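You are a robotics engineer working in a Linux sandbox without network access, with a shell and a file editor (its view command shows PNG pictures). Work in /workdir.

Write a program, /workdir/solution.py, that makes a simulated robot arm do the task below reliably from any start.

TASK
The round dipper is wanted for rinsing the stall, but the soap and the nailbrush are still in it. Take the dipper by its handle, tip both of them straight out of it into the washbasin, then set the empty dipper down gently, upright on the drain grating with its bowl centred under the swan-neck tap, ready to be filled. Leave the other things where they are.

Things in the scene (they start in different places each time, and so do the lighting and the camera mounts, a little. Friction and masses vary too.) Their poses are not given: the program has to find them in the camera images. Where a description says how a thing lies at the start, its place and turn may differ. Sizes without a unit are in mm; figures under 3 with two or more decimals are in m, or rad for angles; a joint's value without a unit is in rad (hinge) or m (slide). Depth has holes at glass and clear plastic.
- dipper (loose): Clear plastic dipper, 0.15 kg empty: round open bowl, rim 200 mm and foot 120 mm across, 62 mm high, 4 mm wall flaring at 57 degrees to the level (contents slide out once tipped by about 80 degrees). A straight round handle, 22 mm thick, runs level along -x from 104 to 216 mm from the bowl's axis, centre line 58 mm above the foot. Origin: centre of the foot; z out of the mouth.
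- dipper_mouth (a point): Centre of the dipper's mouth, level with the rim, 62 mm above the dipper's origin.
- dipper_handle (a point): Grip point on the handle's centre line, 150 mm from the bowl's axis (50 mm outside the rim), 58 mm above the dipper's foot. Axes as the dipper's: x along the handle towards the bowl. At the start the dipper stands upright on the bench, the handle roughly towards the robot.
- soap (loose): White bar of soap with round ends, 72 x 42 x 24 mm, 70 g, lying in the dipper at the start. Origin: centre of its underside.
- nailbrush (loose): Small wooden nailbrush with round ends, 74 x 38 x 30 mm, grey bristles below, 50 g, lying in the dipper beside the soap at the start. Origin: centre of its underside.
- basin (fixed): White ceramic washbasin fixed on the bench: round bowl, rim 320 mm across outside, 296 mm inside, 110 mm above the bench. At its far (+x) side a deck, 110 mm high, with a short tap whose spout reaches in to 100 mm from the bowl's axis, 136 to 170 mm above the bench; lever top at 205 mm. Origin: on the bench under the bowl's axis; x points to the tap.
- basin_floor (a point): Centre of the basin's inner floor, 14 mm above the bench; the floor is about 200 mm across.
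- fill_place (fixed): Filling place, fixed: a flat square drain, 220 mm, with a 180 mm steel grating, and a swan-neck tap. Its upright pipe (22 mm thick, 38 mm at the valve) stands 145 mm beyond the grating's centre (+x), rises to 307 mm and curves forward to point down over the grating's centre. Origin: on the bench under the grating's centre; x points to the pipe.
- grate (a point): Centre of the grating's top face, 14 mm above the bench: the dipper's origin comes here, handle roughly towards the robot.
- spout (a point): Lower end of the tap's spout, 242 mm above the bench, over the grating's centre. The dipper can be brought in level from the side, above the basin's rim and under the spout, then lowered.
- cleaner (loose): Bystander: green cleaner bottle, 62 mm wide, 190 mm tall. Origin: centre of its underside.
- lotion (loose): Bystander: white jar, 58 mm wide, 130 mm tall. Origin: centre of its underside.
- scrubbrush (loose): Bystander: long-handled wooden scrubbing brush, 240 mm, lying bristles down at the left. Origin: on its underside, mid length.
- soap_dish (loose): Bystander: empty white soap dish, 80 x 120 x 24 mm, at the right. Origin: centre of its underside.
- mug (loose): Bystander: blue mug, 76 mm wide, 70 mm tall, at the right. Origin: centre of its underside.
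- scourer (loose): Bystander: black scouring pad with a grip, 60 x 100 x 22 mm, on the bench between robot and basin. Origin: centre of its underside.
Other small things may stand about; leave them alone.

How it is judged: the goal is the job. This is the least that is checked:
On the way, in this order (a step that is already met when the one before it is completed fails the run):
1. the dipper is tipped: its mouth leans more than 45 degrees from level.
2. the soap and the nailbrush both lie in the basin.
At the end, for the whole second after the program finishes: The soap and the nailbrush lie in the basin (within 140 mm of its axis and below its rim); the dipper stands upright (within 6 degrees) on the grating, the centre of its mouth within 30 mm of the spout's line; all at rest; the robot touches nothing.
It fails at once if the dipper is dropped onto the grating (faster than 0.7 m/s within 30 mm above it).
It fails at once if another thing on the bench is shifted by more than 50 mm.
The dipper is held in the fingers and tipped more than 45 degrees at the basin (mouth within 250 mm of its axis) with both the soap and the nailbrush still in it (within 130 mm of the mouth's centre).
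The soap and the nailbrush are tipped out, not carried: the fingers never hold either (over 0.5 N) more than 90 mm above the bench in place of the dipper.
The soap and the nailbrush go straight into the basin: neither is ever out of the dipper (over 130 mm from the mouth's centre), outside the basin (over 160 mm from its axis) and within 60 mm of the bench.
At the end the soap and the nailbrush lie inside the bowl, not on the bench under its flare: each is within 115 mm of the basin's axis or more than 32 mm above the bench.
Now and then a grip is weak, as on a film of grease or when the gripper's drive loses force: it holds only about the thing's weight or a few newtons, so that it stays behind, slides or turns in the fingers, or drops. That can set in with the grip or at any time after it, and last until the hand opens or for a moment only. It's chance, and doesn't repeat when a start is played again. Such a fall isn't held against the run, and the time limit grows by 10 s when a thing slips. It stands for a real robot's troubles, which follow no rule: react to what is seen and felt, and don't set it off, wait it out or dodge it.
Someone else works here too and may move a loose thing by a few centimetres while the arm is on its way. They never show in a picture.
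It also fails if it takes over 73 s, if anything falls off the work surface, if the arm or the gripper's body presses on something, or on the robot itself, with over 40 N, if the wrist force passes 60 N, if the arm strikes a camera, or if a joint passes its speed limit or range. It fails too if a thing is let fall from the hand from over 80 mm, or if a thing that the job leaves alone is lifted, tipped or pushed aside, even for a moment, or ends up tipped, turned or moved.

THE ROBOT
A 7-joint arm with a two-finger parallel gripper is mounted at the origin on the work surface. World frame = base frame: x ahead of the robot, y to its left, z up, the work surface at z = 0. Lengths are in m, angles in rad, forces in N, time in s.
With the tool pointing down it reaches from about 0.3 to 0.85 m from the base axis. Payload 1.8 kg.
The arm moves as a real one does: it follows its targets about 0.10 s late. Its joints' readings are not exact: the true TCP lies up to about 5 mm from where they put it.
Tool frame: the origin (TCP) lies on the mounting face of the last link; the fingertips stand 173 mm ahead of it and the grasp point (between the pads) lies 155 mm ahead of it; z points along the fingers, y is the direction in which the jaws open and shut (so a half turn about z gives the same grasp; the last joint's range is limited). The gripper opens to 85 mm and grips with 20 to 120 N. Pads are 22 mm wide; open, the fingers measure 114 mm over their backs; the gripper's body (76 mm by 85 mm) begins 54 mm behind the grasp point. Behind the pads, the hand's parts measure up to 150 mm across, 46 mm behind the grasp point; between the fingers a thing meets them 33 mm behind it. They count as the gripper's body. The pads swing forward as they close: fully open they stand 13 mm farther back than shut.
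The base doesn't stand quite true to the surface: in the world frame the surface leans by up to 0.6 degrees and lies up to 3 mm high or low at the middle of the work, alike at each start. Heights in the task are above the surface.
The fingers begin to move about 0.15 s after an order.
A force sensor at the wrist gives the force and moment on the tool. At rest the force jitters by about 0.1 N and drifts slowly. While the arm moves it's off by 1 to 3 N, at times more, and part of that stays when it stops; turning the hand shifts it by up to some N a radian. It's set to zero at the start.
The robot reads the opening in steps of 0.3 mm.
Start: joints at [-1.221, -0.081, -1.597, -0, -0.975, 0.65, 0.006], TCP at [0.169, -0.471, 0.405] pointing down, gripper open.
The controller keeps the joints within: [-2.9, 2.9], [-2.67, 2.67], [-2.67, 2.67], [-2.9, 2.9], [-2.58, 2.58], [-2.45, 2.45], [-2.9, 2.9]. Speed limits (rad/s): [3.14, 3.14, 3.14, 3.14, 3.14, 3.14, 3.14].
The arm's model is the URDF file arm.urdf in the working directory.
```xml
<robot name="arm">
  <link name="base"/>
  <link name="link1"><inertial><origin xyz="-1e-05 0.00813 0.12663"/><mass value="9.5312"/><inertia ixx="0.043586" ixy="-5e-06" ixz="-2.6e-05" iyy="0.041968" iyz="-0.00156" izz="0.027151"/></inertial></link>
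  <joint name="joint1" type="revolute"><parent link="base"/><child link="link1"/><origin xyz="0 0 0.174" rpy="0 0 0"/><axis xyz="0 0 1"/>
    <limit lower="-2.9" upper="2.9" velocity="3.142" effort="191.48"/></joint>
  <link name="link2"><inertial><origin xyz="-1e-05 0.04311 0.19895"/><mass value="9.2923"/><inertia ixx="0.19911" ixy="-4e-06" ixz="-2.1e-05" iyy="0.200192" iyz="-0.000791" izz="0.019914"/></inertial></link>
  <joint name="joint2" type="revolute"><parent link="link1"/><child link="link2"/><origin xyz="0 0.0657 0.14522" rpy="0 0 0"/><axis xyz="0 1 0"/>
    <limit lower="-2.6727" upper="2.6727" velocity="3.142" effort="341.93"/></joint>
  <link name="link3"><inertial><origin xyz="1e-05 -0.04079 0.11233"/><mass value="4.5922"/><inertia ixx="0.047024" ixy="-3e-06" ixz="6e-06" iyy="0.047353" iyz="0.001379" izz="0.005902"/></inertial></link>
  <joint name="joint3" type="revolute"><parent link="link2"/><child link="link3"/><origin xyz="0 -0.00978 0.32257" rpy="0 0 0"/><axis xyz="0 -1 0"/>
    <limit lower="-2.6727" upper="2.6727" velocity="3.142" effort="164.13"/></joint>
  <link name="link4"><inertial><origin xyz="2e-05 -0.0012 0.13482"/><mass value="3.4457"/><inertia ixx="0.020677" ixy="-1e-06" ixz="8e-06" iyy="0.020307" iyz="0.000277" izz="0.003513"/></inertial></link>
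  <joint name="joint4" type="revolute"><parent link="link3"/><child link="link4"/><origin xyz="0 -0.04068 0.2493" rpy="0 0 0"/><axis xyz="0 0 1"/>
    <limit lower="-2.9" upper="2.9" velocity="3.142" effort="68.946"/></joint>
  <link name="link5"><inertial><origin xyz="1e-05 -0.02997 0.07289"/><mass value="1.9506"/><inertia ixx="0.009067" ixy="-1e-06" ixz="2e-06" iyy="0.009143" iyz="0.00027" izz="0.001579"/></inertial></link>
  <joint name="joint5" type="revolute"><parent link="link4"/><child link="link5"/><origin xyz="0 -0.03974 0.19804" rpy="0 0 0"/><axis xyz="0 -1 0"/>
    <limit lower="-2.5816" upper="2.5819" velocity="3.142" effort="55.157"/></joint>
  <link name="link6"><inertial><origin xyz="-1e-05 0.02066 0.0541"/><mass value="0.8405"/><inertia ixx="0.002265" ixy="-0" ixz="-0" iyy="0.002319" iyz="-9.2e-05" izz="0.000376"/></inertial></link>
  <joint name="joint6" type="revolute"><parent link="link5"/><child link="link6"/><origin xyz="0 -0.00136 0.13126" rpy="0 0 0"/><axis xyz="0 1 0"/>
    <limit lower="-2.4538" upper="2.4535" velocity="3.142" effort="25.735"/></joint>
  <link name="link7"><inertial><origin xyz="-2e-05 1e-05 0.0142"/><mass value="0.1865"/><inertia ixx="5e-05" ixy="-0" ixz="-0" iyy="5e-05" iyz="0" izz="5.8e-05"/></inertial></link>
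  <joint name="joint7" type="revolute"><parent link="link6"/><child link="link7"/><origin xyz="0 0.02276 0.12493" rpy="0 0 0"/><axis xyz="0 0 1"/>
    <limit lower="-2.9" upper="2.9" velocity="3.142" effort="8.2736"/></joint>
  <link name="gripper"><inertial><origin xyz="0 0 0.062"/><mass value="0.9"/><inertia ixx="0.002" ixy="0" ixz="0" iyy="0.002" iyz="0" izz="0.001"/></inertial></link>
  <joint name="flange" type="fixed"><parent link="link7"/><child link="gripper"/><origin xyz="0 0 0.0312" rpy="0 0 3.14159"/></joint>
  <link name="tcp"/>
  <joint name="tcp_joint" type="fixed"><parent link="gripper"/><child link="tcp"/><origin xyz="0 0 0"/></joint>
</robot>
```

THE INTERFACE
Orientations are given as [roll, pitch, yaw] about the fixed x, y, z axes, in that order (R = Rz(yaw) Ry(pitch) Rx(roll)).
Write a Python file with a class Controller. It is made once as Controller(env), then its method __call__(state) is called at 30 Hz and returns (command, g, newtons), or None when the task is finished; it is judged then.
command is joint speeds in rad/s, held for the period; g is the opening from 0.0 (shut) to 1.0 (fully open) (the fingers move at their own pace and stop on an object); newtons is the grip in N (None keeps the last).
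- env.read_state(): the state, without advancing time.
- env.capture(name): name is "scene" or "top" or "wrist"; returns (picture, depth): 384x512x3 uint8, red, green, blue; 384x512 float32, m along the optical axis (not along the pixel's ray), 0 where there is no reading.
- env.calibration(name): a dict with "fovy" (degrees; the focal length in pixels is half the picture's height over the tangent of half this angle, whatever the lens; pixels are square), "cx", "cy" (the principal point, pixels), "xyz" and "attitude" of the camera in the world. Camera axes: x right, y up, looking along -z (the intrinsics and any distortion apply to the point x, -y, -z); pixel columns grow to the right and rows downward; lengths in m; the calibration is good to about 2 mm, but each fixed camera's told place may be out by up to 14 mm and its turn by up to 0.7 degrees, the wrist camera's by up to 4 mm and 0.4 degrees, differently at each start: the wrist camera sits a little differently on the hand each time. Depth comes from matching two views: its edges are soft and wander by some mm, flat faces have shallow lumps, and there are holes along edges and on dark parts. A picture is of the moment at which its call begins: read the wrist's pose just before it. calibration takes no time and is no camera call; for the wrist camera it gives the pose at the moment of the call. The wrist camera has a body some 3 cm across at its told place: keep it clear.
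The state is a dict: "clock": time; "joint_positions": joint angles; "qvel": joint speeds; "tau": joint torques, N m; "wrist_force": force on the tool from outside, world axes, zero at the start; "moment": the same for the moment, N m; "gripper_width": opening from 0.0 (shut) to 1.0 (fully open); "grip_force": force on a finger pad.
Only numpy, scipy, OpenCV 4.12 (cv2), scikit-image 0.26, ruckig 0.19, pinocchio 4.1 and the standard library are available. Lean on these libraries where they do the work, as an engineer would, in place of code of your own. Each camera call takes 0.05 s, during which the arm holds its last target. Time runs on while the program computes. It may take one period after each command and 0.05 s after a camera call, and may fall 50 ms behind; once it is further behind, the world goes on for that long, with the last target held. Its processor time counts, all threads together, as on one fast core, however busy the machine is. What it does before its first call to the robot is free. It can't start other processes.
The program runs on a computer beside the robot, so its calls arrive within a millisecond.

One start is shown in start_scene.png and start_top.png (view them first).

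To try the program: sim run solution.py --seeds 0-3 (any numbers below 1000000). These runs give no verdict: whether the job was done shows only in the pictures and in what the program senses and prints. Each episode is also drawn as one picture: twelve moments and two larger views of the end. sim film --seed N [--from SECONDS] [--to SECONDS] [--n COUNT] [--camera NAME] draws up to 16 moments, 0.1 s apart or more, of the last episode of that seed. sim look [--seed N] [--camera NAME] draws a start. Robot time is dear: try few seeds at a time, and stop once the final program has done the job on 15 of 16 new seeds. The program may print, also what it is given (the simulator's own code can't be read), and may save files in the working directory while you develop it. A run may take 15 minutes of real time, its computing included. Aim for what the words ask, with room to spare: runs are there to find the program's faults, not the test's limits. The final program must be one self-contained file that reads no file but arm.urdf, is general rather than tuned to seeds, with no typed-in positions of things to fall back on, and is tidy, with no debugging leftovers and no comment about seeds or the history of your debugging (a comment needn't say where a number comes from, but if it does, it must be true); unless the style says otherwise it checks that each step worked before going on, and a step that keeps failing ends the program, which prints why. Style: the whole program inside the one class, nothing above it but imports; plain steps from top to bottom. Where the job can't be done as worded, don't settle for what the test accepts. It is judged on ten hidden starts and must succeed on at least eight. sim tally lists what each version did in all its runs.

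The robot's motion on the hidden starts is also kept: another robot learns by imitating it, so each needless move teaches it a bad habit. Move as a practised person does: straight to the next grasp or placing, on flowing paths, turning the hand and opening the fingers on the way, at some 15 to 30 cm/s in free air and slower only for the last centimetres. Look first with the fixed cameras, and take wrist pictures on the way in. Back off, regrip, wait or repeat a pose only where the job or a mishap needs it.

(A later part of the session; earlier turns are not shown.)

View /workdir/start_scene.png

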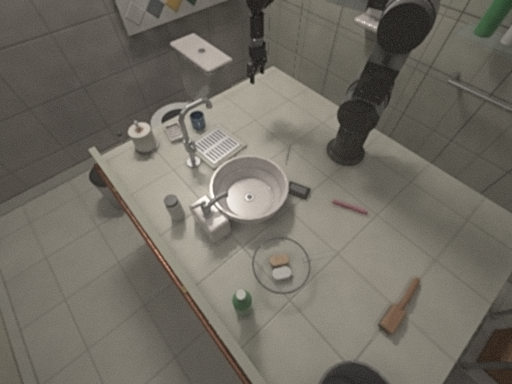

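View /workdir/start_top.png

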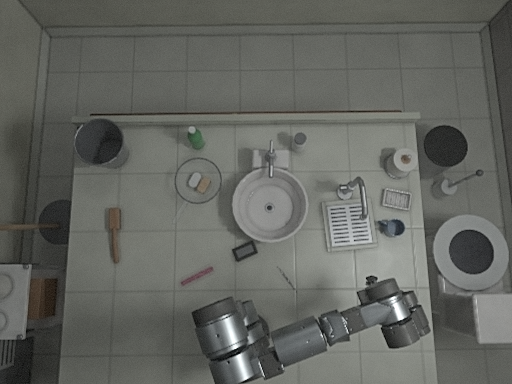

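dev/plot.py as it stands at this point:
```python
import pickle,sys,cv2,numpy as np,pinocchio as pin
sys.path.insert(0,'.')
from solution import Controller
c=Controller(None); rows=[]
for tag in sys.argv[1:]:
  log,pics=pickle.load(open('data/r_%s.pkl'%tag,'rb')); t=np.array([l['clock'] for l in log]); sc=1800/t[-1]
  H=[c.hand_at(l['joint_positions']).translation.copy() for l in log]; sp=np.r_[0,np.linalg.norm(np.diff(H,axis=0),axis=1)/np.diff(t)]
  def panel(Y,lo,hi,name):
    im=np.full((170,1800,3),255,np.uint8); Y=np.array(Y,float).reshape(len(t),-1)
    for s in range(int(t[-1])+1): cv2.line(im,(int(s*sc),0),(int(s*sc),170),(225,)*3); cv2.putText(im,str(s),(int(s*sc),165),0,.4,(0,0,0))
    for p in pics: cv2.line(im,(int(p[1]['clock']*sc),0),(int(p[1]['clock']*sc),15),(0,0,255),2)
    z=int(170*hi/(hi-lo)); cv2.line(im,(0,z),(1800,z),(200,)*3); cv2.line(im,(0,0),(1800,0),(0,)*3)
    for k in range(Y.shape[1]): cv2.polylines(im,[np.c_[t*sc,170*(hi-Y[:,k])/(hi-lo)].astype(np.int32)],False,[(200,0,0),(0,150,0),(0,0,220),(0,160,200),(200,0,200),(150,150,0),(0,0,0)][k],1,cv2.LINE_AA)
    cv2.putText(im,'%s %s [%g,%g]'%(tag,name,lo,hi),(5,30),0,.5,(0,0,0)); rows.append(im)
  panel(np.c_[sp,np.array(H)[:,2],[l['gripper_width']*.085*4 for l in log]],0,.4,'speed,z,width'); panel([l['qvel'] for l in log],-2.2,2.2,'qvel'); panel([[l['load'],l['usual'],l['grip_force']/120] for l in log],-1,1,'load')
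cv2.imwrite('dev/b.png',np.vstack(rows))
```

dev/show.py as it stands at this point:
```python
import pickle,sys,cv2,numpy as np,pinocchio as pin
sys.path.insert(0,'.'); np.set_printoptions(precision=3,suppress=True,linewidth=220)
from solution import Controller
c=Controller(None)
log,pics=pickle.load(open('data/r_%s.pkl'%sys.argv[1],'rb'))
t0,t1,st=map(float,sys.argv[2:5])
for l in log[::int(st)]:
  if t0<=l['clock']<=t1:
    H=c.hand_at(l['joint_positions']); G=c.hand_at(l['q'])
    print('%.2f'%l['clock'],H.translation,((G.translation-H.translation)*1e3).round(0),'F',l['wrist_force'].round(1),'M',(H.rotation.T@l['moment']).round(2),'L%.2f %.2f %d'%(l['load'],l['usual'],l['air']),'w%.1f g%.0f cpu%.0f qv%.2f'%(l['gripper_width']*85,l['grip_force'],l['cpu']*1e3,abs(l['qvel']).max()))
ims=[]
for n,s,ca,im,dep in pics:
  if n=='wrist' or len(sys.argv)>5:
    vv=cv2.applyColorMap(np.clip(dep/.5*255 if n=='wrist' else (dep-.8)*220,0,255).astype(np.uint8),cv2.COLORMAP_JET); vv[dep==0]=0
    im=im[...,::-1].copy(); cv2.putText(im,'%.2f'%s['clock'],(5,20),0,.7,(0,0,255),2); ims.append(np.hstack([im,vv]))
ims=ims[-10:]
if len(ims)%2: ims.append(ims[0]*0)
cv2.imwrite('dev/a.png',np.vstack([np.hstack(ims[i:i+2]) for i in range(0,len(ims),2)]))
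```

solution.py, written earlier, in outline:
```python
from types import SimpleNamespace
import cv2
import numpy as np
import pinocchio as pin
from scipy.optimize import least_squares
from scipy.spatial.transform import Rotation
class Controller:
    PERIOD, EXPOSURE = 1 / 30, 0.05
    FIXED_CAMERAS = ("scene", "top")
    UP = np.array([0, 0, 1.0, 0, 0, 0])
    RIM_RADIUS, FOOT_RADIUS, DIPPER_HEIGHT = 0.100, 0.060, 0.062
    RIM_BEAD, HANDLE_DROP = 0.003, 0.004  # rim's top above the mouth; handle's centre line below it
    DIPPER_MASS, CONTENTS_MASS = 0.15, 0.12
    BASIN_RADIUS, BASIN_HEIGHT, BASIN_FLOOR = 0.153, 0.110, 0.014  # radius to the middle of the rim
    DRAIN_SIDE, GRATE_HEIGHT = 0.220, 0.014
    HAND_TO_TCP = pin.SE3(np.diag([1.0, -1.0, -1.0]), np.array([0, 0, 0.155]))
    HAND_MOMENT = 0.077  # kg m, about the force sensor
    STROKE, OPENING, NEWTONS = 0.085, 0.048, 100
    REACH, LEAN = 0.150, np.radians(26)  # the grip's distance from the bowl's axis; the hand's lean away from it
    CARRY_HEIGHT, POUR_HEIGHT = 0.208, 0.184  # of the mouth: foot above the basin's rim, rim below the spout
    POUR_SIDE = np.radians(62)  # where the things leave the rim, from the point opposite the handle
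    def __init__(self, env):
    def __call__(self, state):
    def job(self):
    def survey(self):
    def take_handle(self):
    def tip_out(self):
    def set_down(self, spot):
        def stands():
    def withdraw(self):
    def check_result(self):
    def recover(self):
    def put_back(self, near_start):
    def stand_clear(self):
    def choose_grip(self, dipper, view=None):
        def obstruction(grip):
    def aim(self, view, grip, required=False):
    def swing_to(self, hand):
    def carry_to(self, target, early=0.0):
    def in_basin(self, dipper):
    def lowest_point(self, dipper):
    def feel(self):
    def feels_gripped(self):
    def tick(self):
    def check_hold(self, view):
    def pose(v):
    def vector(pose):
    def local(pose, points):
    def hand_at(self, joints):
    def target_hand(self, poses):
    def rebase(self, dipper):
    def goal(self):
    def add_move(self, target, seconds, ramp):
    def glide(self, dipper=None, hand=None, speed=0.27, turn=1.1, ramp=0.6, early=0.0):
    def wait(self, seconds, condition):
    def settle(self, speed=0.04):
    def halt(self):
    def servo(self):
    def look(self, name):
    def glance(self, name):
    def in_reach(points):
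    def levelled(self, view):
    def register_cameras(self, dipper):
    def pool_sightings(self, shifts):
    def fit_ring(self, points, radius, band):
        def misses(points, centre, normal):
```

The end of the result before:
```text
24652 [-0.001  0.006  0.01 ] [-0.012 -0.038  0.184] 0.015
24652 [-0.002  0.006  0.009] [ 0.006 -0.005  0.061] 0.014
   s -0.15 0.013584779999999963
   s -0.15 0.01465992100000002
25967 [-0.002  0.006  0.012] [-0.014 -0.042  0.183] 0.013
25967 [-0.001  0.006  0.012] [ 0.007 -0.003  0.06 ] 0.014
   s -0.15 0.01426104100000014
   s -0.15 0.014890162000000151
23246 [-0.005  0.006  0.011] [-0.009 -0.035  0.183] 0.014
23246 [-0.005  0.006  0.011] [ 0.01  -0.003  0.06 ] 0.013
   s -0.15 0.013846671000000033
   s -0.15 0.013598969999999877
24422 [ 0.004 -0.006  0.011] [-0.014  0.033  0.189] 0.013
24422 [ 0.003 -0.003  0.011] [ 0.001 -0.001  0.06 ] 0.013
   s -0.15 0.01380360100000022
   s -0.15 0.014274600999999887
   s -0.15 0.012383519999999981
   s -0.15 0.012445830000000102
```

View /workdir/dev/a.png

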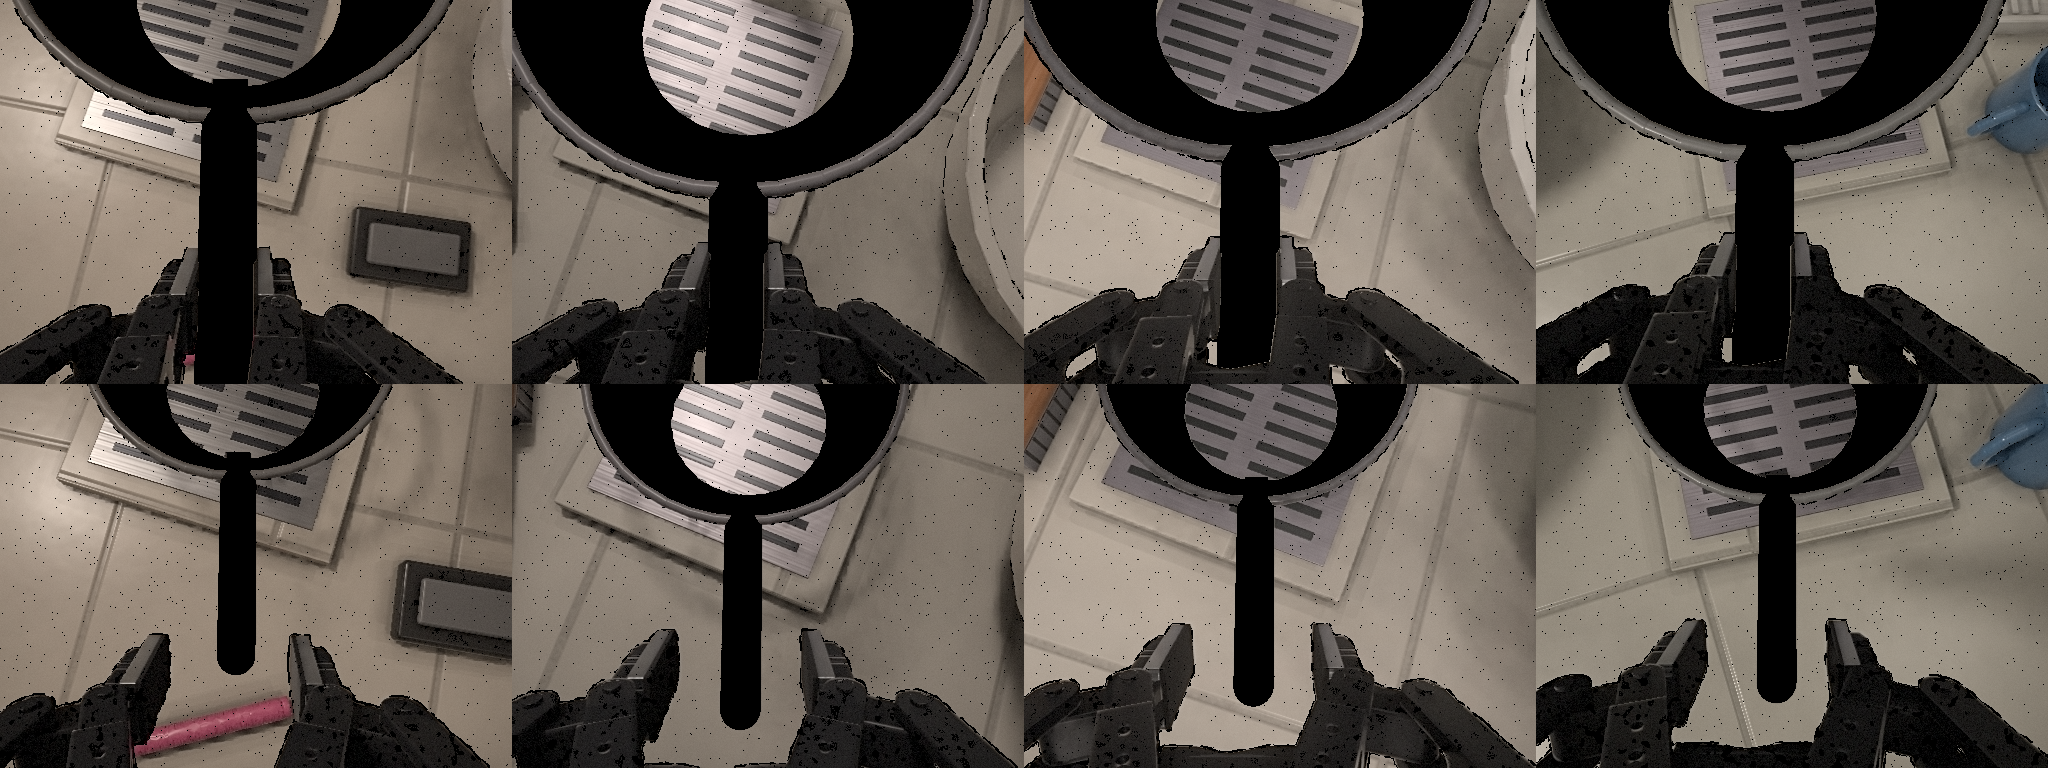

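```bash
cd /workdir; sim run dev/log.py --seeds 7-14 | grep -v "printed\|drawn"
```

```text
seed 7: ran (15.31 s, 0.36 s of it while the program computed)
  peaks (forces smoothed over 0.04 s; joint_speed as a share of its limit): {'wrist_N': 5.09, 'joint_speed': 0.4}
    Done after 13.8 s.
    aim [ 0.006 -0.     0.003 -0.001] s=-0.150; aim [0.001 0.001 0.    0.008] s=-0.150; hold@4.3; hold@7.9; hold@11.4; vol scene 128; vol top 120
    scene off-centre [0.006 0.007] top off-centre [0.003 0.001] 
    tag 22538 basin [ 0.586 -0.002  0.003] grate [0.568 0.329 0.023] q3min -2.24
seed 8: ran (17.42 s, 0.33 s of it while the program computed)
  peaks (forces smoothed over 0.04 s; joint_speed as a share of its limit): {'wrist_N': 4.56, 'joint_speed': 0.43}
    Done after 15.9 s.
    aim [-0.008  0.013  0.005  0.047] s=-0.150; aim [ 0.001 -0.    -0.    -0.04 ] s=-0.150; hold@6.2; hold@9.8; hold@13.4; vol scene 126; vol top 120
    scene off-centre [ 0.008 -0.005] top off-centre [ 0.006 -0.007] 
    tag 26356 basin [ 0.563 -0.054  0.004] grate [ 0.548 -0.439  0.02 ] q3min -2.27
seed 9: ran (22.36 s, 0.34 s of it while the program computed)
  peaks (forces smoothed over 0.04 s; joint_speed as a share of its limit): {'wrist_N': 5.11, 'joint_speed': 0.74}
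    9.9 s: the dipper has slipped in the fingers
    Done after 20.8 s.
    aim [-0.005 -0.007  0.006 -0.003] s=-0.150; aim [ 0.001  0.001 -0.     0.002] s=-0.150; hold@6.1; hold@6.8; hold@9.9; hold@12.3; hold@15.0; hold@18.4; vol scene 126; vol top 109
    scene off-centre [ 0.009 -0.004] top off-centre [ 0.004 -0.003] 
    tag 24873 basin [ 0.541 -0.037  0.005] grate [ 0.494 -0.363  0.02 ] q3min -2.44
seed 10: ran (15.8 s, 0.35 s of it while the program computed)
  peaks (forces smoothed over 0.04 s; joint_speed as a share of its limit): {'wrist_N': 5.78, 'joint_speed': 0.37}
    Done after 14.2 s.
    aim [ 0.003 -0.006  0.001  0.005] s=-0.150; aim [ 0.     0.    -0.001  0.009] s=-0.150; hold@4.3; hold@8.2; hold@11.9; vol scene 124; vol top 102
    scene off-centre [0.01  0.008] top off-centre [0.005 0.006] 
    tag 27078 basin [0.561 0.064 0.   ] grate [0.5   0.452 0.02 ] q3min -2.28
seed 11: ran (22.41 s, 0.31 s of it while the program computed)
  peaks (forces smoothed over 0.04 s; joint_speed as a share of its limit): {'wrist_N': 6.76, 'joint_speed': 0.71}
    9.9 s: the dipper has slipped in the fingers
    Done after 20.9 s.
    aim [ 0.012  0.006  0.001 -0.018] s=-0.150; aim [ 0.    -0.     0.     0.014] s=-0.150; hold@6.1; hold@9.9; hold@12.3; hold@15.0; hold@18.5; vol scene 140; vol top 124
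    scene off-centre [ 0.004 -0.002] top off-centre [ 0.001 -0.002] 
    tag 23589 basin [ 0.523 -0.112  0.001] grate [ 0.467 -0.448  0.015] q3min -2.45
seed 12: ran (15.58 s, 0.33 s of it while the program computed)
  peaks (forces smoothed over 0.04 s; joint_speed as a share of its limit): {'wrist_N': 4.77, 'joint_speed': 0.47}
    Done after 14.0 s.
    aim [ 0.002 -0.004  0.006  0.001] s=-0.150; aim [ 0.001  0.001 -0.     0.009] s=-0.150; hold@4.6; hold@8.2; hold@11.7; vol scene 142; vol top 118
    scene off-centre [0.007 0.007] top off-centre [0.004 0.004] 
    tag 24759 basin [ 0.536 -0.     0.006] grate [0.542 0.345 0.025] q3min -2.30
seed 13: ran (15.97 s, 0.34 s of it while the program computed)
  peaks (forces smoothed over 0.04 s; joint_speed as a share of its limit): {'wrist_N': 5.55, 'joint_speed': 0.47}
    11.7 s: the dipper has slipped in the fingers
    Done after 14.4 s.
    aim [-0.007 -0.011  0.005  0.008] s=-0.150; aim [0.001 0.001 0.001 0.008] s=-0.150; hold@3.9; hold@4.4; hold@8.1; hold@11.2; hold@11.7; vol scene 123; vol top 114
    scene off-centre [ 0.01  -0.003] top off-centre [0.003 0.001] 
    tag 26823 basin [0.586 0.084 0.005] grate [0.569 0.43  0.019] q3min -2.31
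seed 14: ran (18.76 s, 0.33 s of it while the program computed)
  peaks (forces smoothed over 0.04 s; joint_speed as a share of its limit): {'wrist_N': 5.2, 'joint_speed': 0.4}
    Done after 17.2 s.
    aim [ 0.003 -0.01   0.007 -0.01 ] s=-0.150; aim [ 0.001  0.    -0.001  0.012] s=-0.150; hold@6.2; hold@6.7; hold@11.3; hold@14.8; vol scene 149; vol top 112
    scene off-centre [ 0.006 -0.004] top off-centre [ 0.002 -0.001] 
    tag 26329 basin [ 0.573 -0.108  0.005] grate [ 0.518 -0.452  0.019] q3min -2.26
8 run
```

```bash
cd /workdir; cat > dev/hold.py <<'E'
import pickle,numpy as np,sys,pinocchio as pin
sys.path.insert(0,'.'); np.set_printoptions(precision=1,suppress=True,linewidth=200)
from solution import Controller
class E:
    def read_state(s): return s.p[1]
    def calibration(s,n): return s.p[2]
    def capture(s,n): return s.p[3:]
for tag in sys.argv[1:]:
    log,pics=pickle.load(open('data/r_%s.pkl'%tag,'rb')); e=E(); c=Controller(e); t=np.array([l['clock'] for l in log]); print(tag)
    for p in pics:
        if p[0]!='wrist' or p[1]['gripper_width']>.3: continue
        e.p=p; c.now=log[np.searchsorted(t,p[1]['clock']-1e-6)]['p']; v=c.look('wrist'); d=c.find_held_dipper(v)
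        if d is None: print('  %.2f none'%p[1]['clock']); continue
        dr=c.pose(c.now[6:])*v.hand.inverse()*c.pose(d); print('  %.2f'%p[1]['clock'],dr.translation*1e3,np.degrees(pin.log3(dr.rotation)), 'grip',c.now[6:9]*1e3,np.degrees(c.now[9:]))
E
python3 dev/hold.py 24873 23589 26823 26329 22538 26356 27078; python3 dev/plot.py 24873 23589 26823;  python3 dev/show.py 23589 0 0 1
```

View /workdir/dev/b.png

View /workdir/dev/a.png

```text
24873
  5.29 [ 0.  0. -0.] [ 0. -0.  0.] grip [-149.6   -0.    -1.5] [  0.4 -26.3   0.9]
  6.14 [-0.1 -0.1 -3.5] [-0.   1.3 -0.1] grip [-149.6   -0.    -1.5] [  0.4 -26.3   0.9]
  6.83 [-0.4 -0.1 -6.3] [-0.   2.2 -0. ] grip [-149.6   -0.    -1.5] [  0.4 -26.3   0.9]
  9.91 [ -2.9   1.1 -26.4] [-0.   9.3  0.4] grip [-149.6   -0.    -1.5] [  0.4 -26.3   0.9]
  10.46 [ 0.2 -0.1  0.2] [ 0.  -0.2 -0. ] grip [-148.6    0.     0.6] [  0.3 -35.7   0.5]
  12.31 [ 0.1 -0.5 -1.8] [ 0.   0.6 -0.2] grip [-148.6    0.     0.6] [  0.3 -35.7   0.5]
  14.99 [ 0.2 -0.1 -0. ] [ 0.  -0.1 -0. ] grip [-148.6    0.     0.6] [  0.3 -35.7   0.5]
  18.43 [ 0.  -0.6 -1.6] [ 0.1  0.5 -0.2] grip [-148.6    0.     0.6] [  0.3 -35.7   0.5]
23589
  5.22 [ 0.   0.  -0.2] [-0.   0.2  0. ] grip [-150.1    0.    -0.8] [  0.6 -26.3   0.8]
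  6.08 [-0.2  0.2 -7.2] [-0.1  2.6  0.1] grip [-150.1    0.    -0.8] [  0.6 -26.3   0.8]
  9.93 [ -3.1   1.2 -30.6] [ 0.3 10.7  0.4] grip [-150.1    0.    -0.8] [  0.6 -26.3   0.8]
  10.47 [-0.   0.3  0.5] [ 0.1 -0.3  0.1] grip [-149.9    0.     1.7] [  0.1 -37.1   0.5]
  12.32 [ 0.1  0.1 -2.2] [0.2 0.8 0. ] grip [-149.9    0.     1.7] [  0.1 -37.1   0.5]
  15.01 [-0.   0.1 -0. ] [0.1 0.  0.1] grip [-149.9    0.     1.7] [  0.1 -37.1   0.5]
  18.48 [-0.1 -0.5 -1.9] [ 0.1  0.6 -0.2] grip [-149.9    0.     1.7] [  0.1 -37.1   0.5]
26823
  3.49 [-0.1  0.   0.2] [ 0.1 -0.1  0. ] grip [-149.9    0.    -1.3] [  0.1 -26.    0.2]
  3.91 [-0.   0.3 -5.2] [1.4 2.1 0.1] grip [-149.9    0.    -1.3] [  0.1 -26.    0.2]
  4.39 [-0.1  0.3 -4.3] [1.4 1.8 0.1] grip [-149.9    0.    -1.3] [  0.1 -26.    0.2]
  8.07 [ 0.2 -3.6  0.2] [-0.1 -0.2 -1.4] grip [-149.9    0.    -1.3] [  0.1 -26.    0.2]
  11.21 [-0.3 -2.4 -7. ] [-0.2  2.5 -0.9] grip [-149.9    0.    -1.3] [  0.1 -26.    0.2]
  11.66 [ -4.5  -2.5 -36.4] [-0.5 13.1 -0.9] grip [-149.9    0.    -1.3] [  0.1 -26.    0.2]
  12.21 [-0.1 -0.1  0. ] [ 0.  -0.1 -0. ] grip [-149.6    0.     1.1] [  1.  -39.1   0.9]
26329
  5.81 [-0.   0.2  0.3] [ 0.1 -0.2  0.1] grip [-149.6   -0.    -0.3] [  0.2 -26.5   0.9]
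  6.22 [-0.1  0.  -4.6] [-1.1  1.8  0. ] grip [-149.6   -0.    -0.3] [  0.2 -26.5   0.9]
  6.71 [-0.1  0.1 -3.6] [-1.   1.4  0.1] grip [-149.6   -0.    -0.3] [  0.2 -26.5   0.9]
  11.26 [-0.   2.1  3.2] [ 0.5 -1.2  0.8] grip [-149.6   -0.    -0.3] [  0.2 -26.5   0.9]
  14.76 [0.  1.7 0.6] [ 0.6 -0.3  0.6] grip [-149.6   -0.    -0.3] [  0.2 -26.5   0.9]
22538
  3.48 [-0.   0.2  0. ] [0.  0.  0.1] grip [-150.4    0.    -0.9] [ -0.4 -26.4  -0.6]
  4.33 [-0.  -0.1 -3.6] [ 0.6  1.4 -0. ] grip [-150.4    0.    -0.9] [ -0.4 -26.4  -0.6]
  7.94 [ 0.1 -1.8  0.1] [-0.4 -0.1 -0.7] grip [-150.4    0.    -0.9] [ -0.4 -26.4  -0.6]
  11.38 [ 0.1 -1.3 -1.7] [-0.4  0.4 -0.5] grip [-150.4    0.    -0.9] [ -0.4 -26.4  -0.6]
26356
  5.32 [ 0.1 -0.1 -0. ] [-0. -0. -0.] grip [-150.7   -0.    -0.3] [  0.1 -26.4   0.5]
  6.17 [ 0.1 -0.2 -3.7] [-1.5  1.4 -0. ] grip [-150.7   -0.    -0.3] [  0.1 -26.4   0.5]
  9.82 [0.2 2.2 1.3] [ 0.1 -0.6  0.9] grip [-150.7   -0.    -0.3] [  0.1 -26.4   0.5]
  13.45 [ 0.1  1.9 -1.1] [0.2 0.3 0.7] grip [-150.7   -0.    -0.3] [  0.1 -26.4   0.5]
27078
  3.47 [ 0.1 -0.5 -0. ] [-0.1  0.  -0.2] grip [-150.     0.    -0.6] [ -0.9 -26.2  -0.8]
  4.32 [ 0.  -0.4 -3.6] [-0.5  1.4 -0.2] grip [-150.     0.    -0.6] [ -0.9 -26.2  -0.8]
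  8.20 [-0.1 -1.1  0.4] [-0.5 -0.1 -0.4] grip [-150.     0.    -0.6] [ -0.9 -26.2  -0.8]
  11.87 [ 0.  -0.6 -1.4] [-0.6  0.5 -0.2] grip [-150.     0.    -0.6] [ -0.9 -26.2  -0.8]
0.00 [ 0.169 -0.469  0.247] [ 0.  0. -0.] F [0. 0. 0.] M [ 0.01 -0.   -0.  ] L0.01 0.00 0 w85.1 g0 cpu362 qv0.00
```

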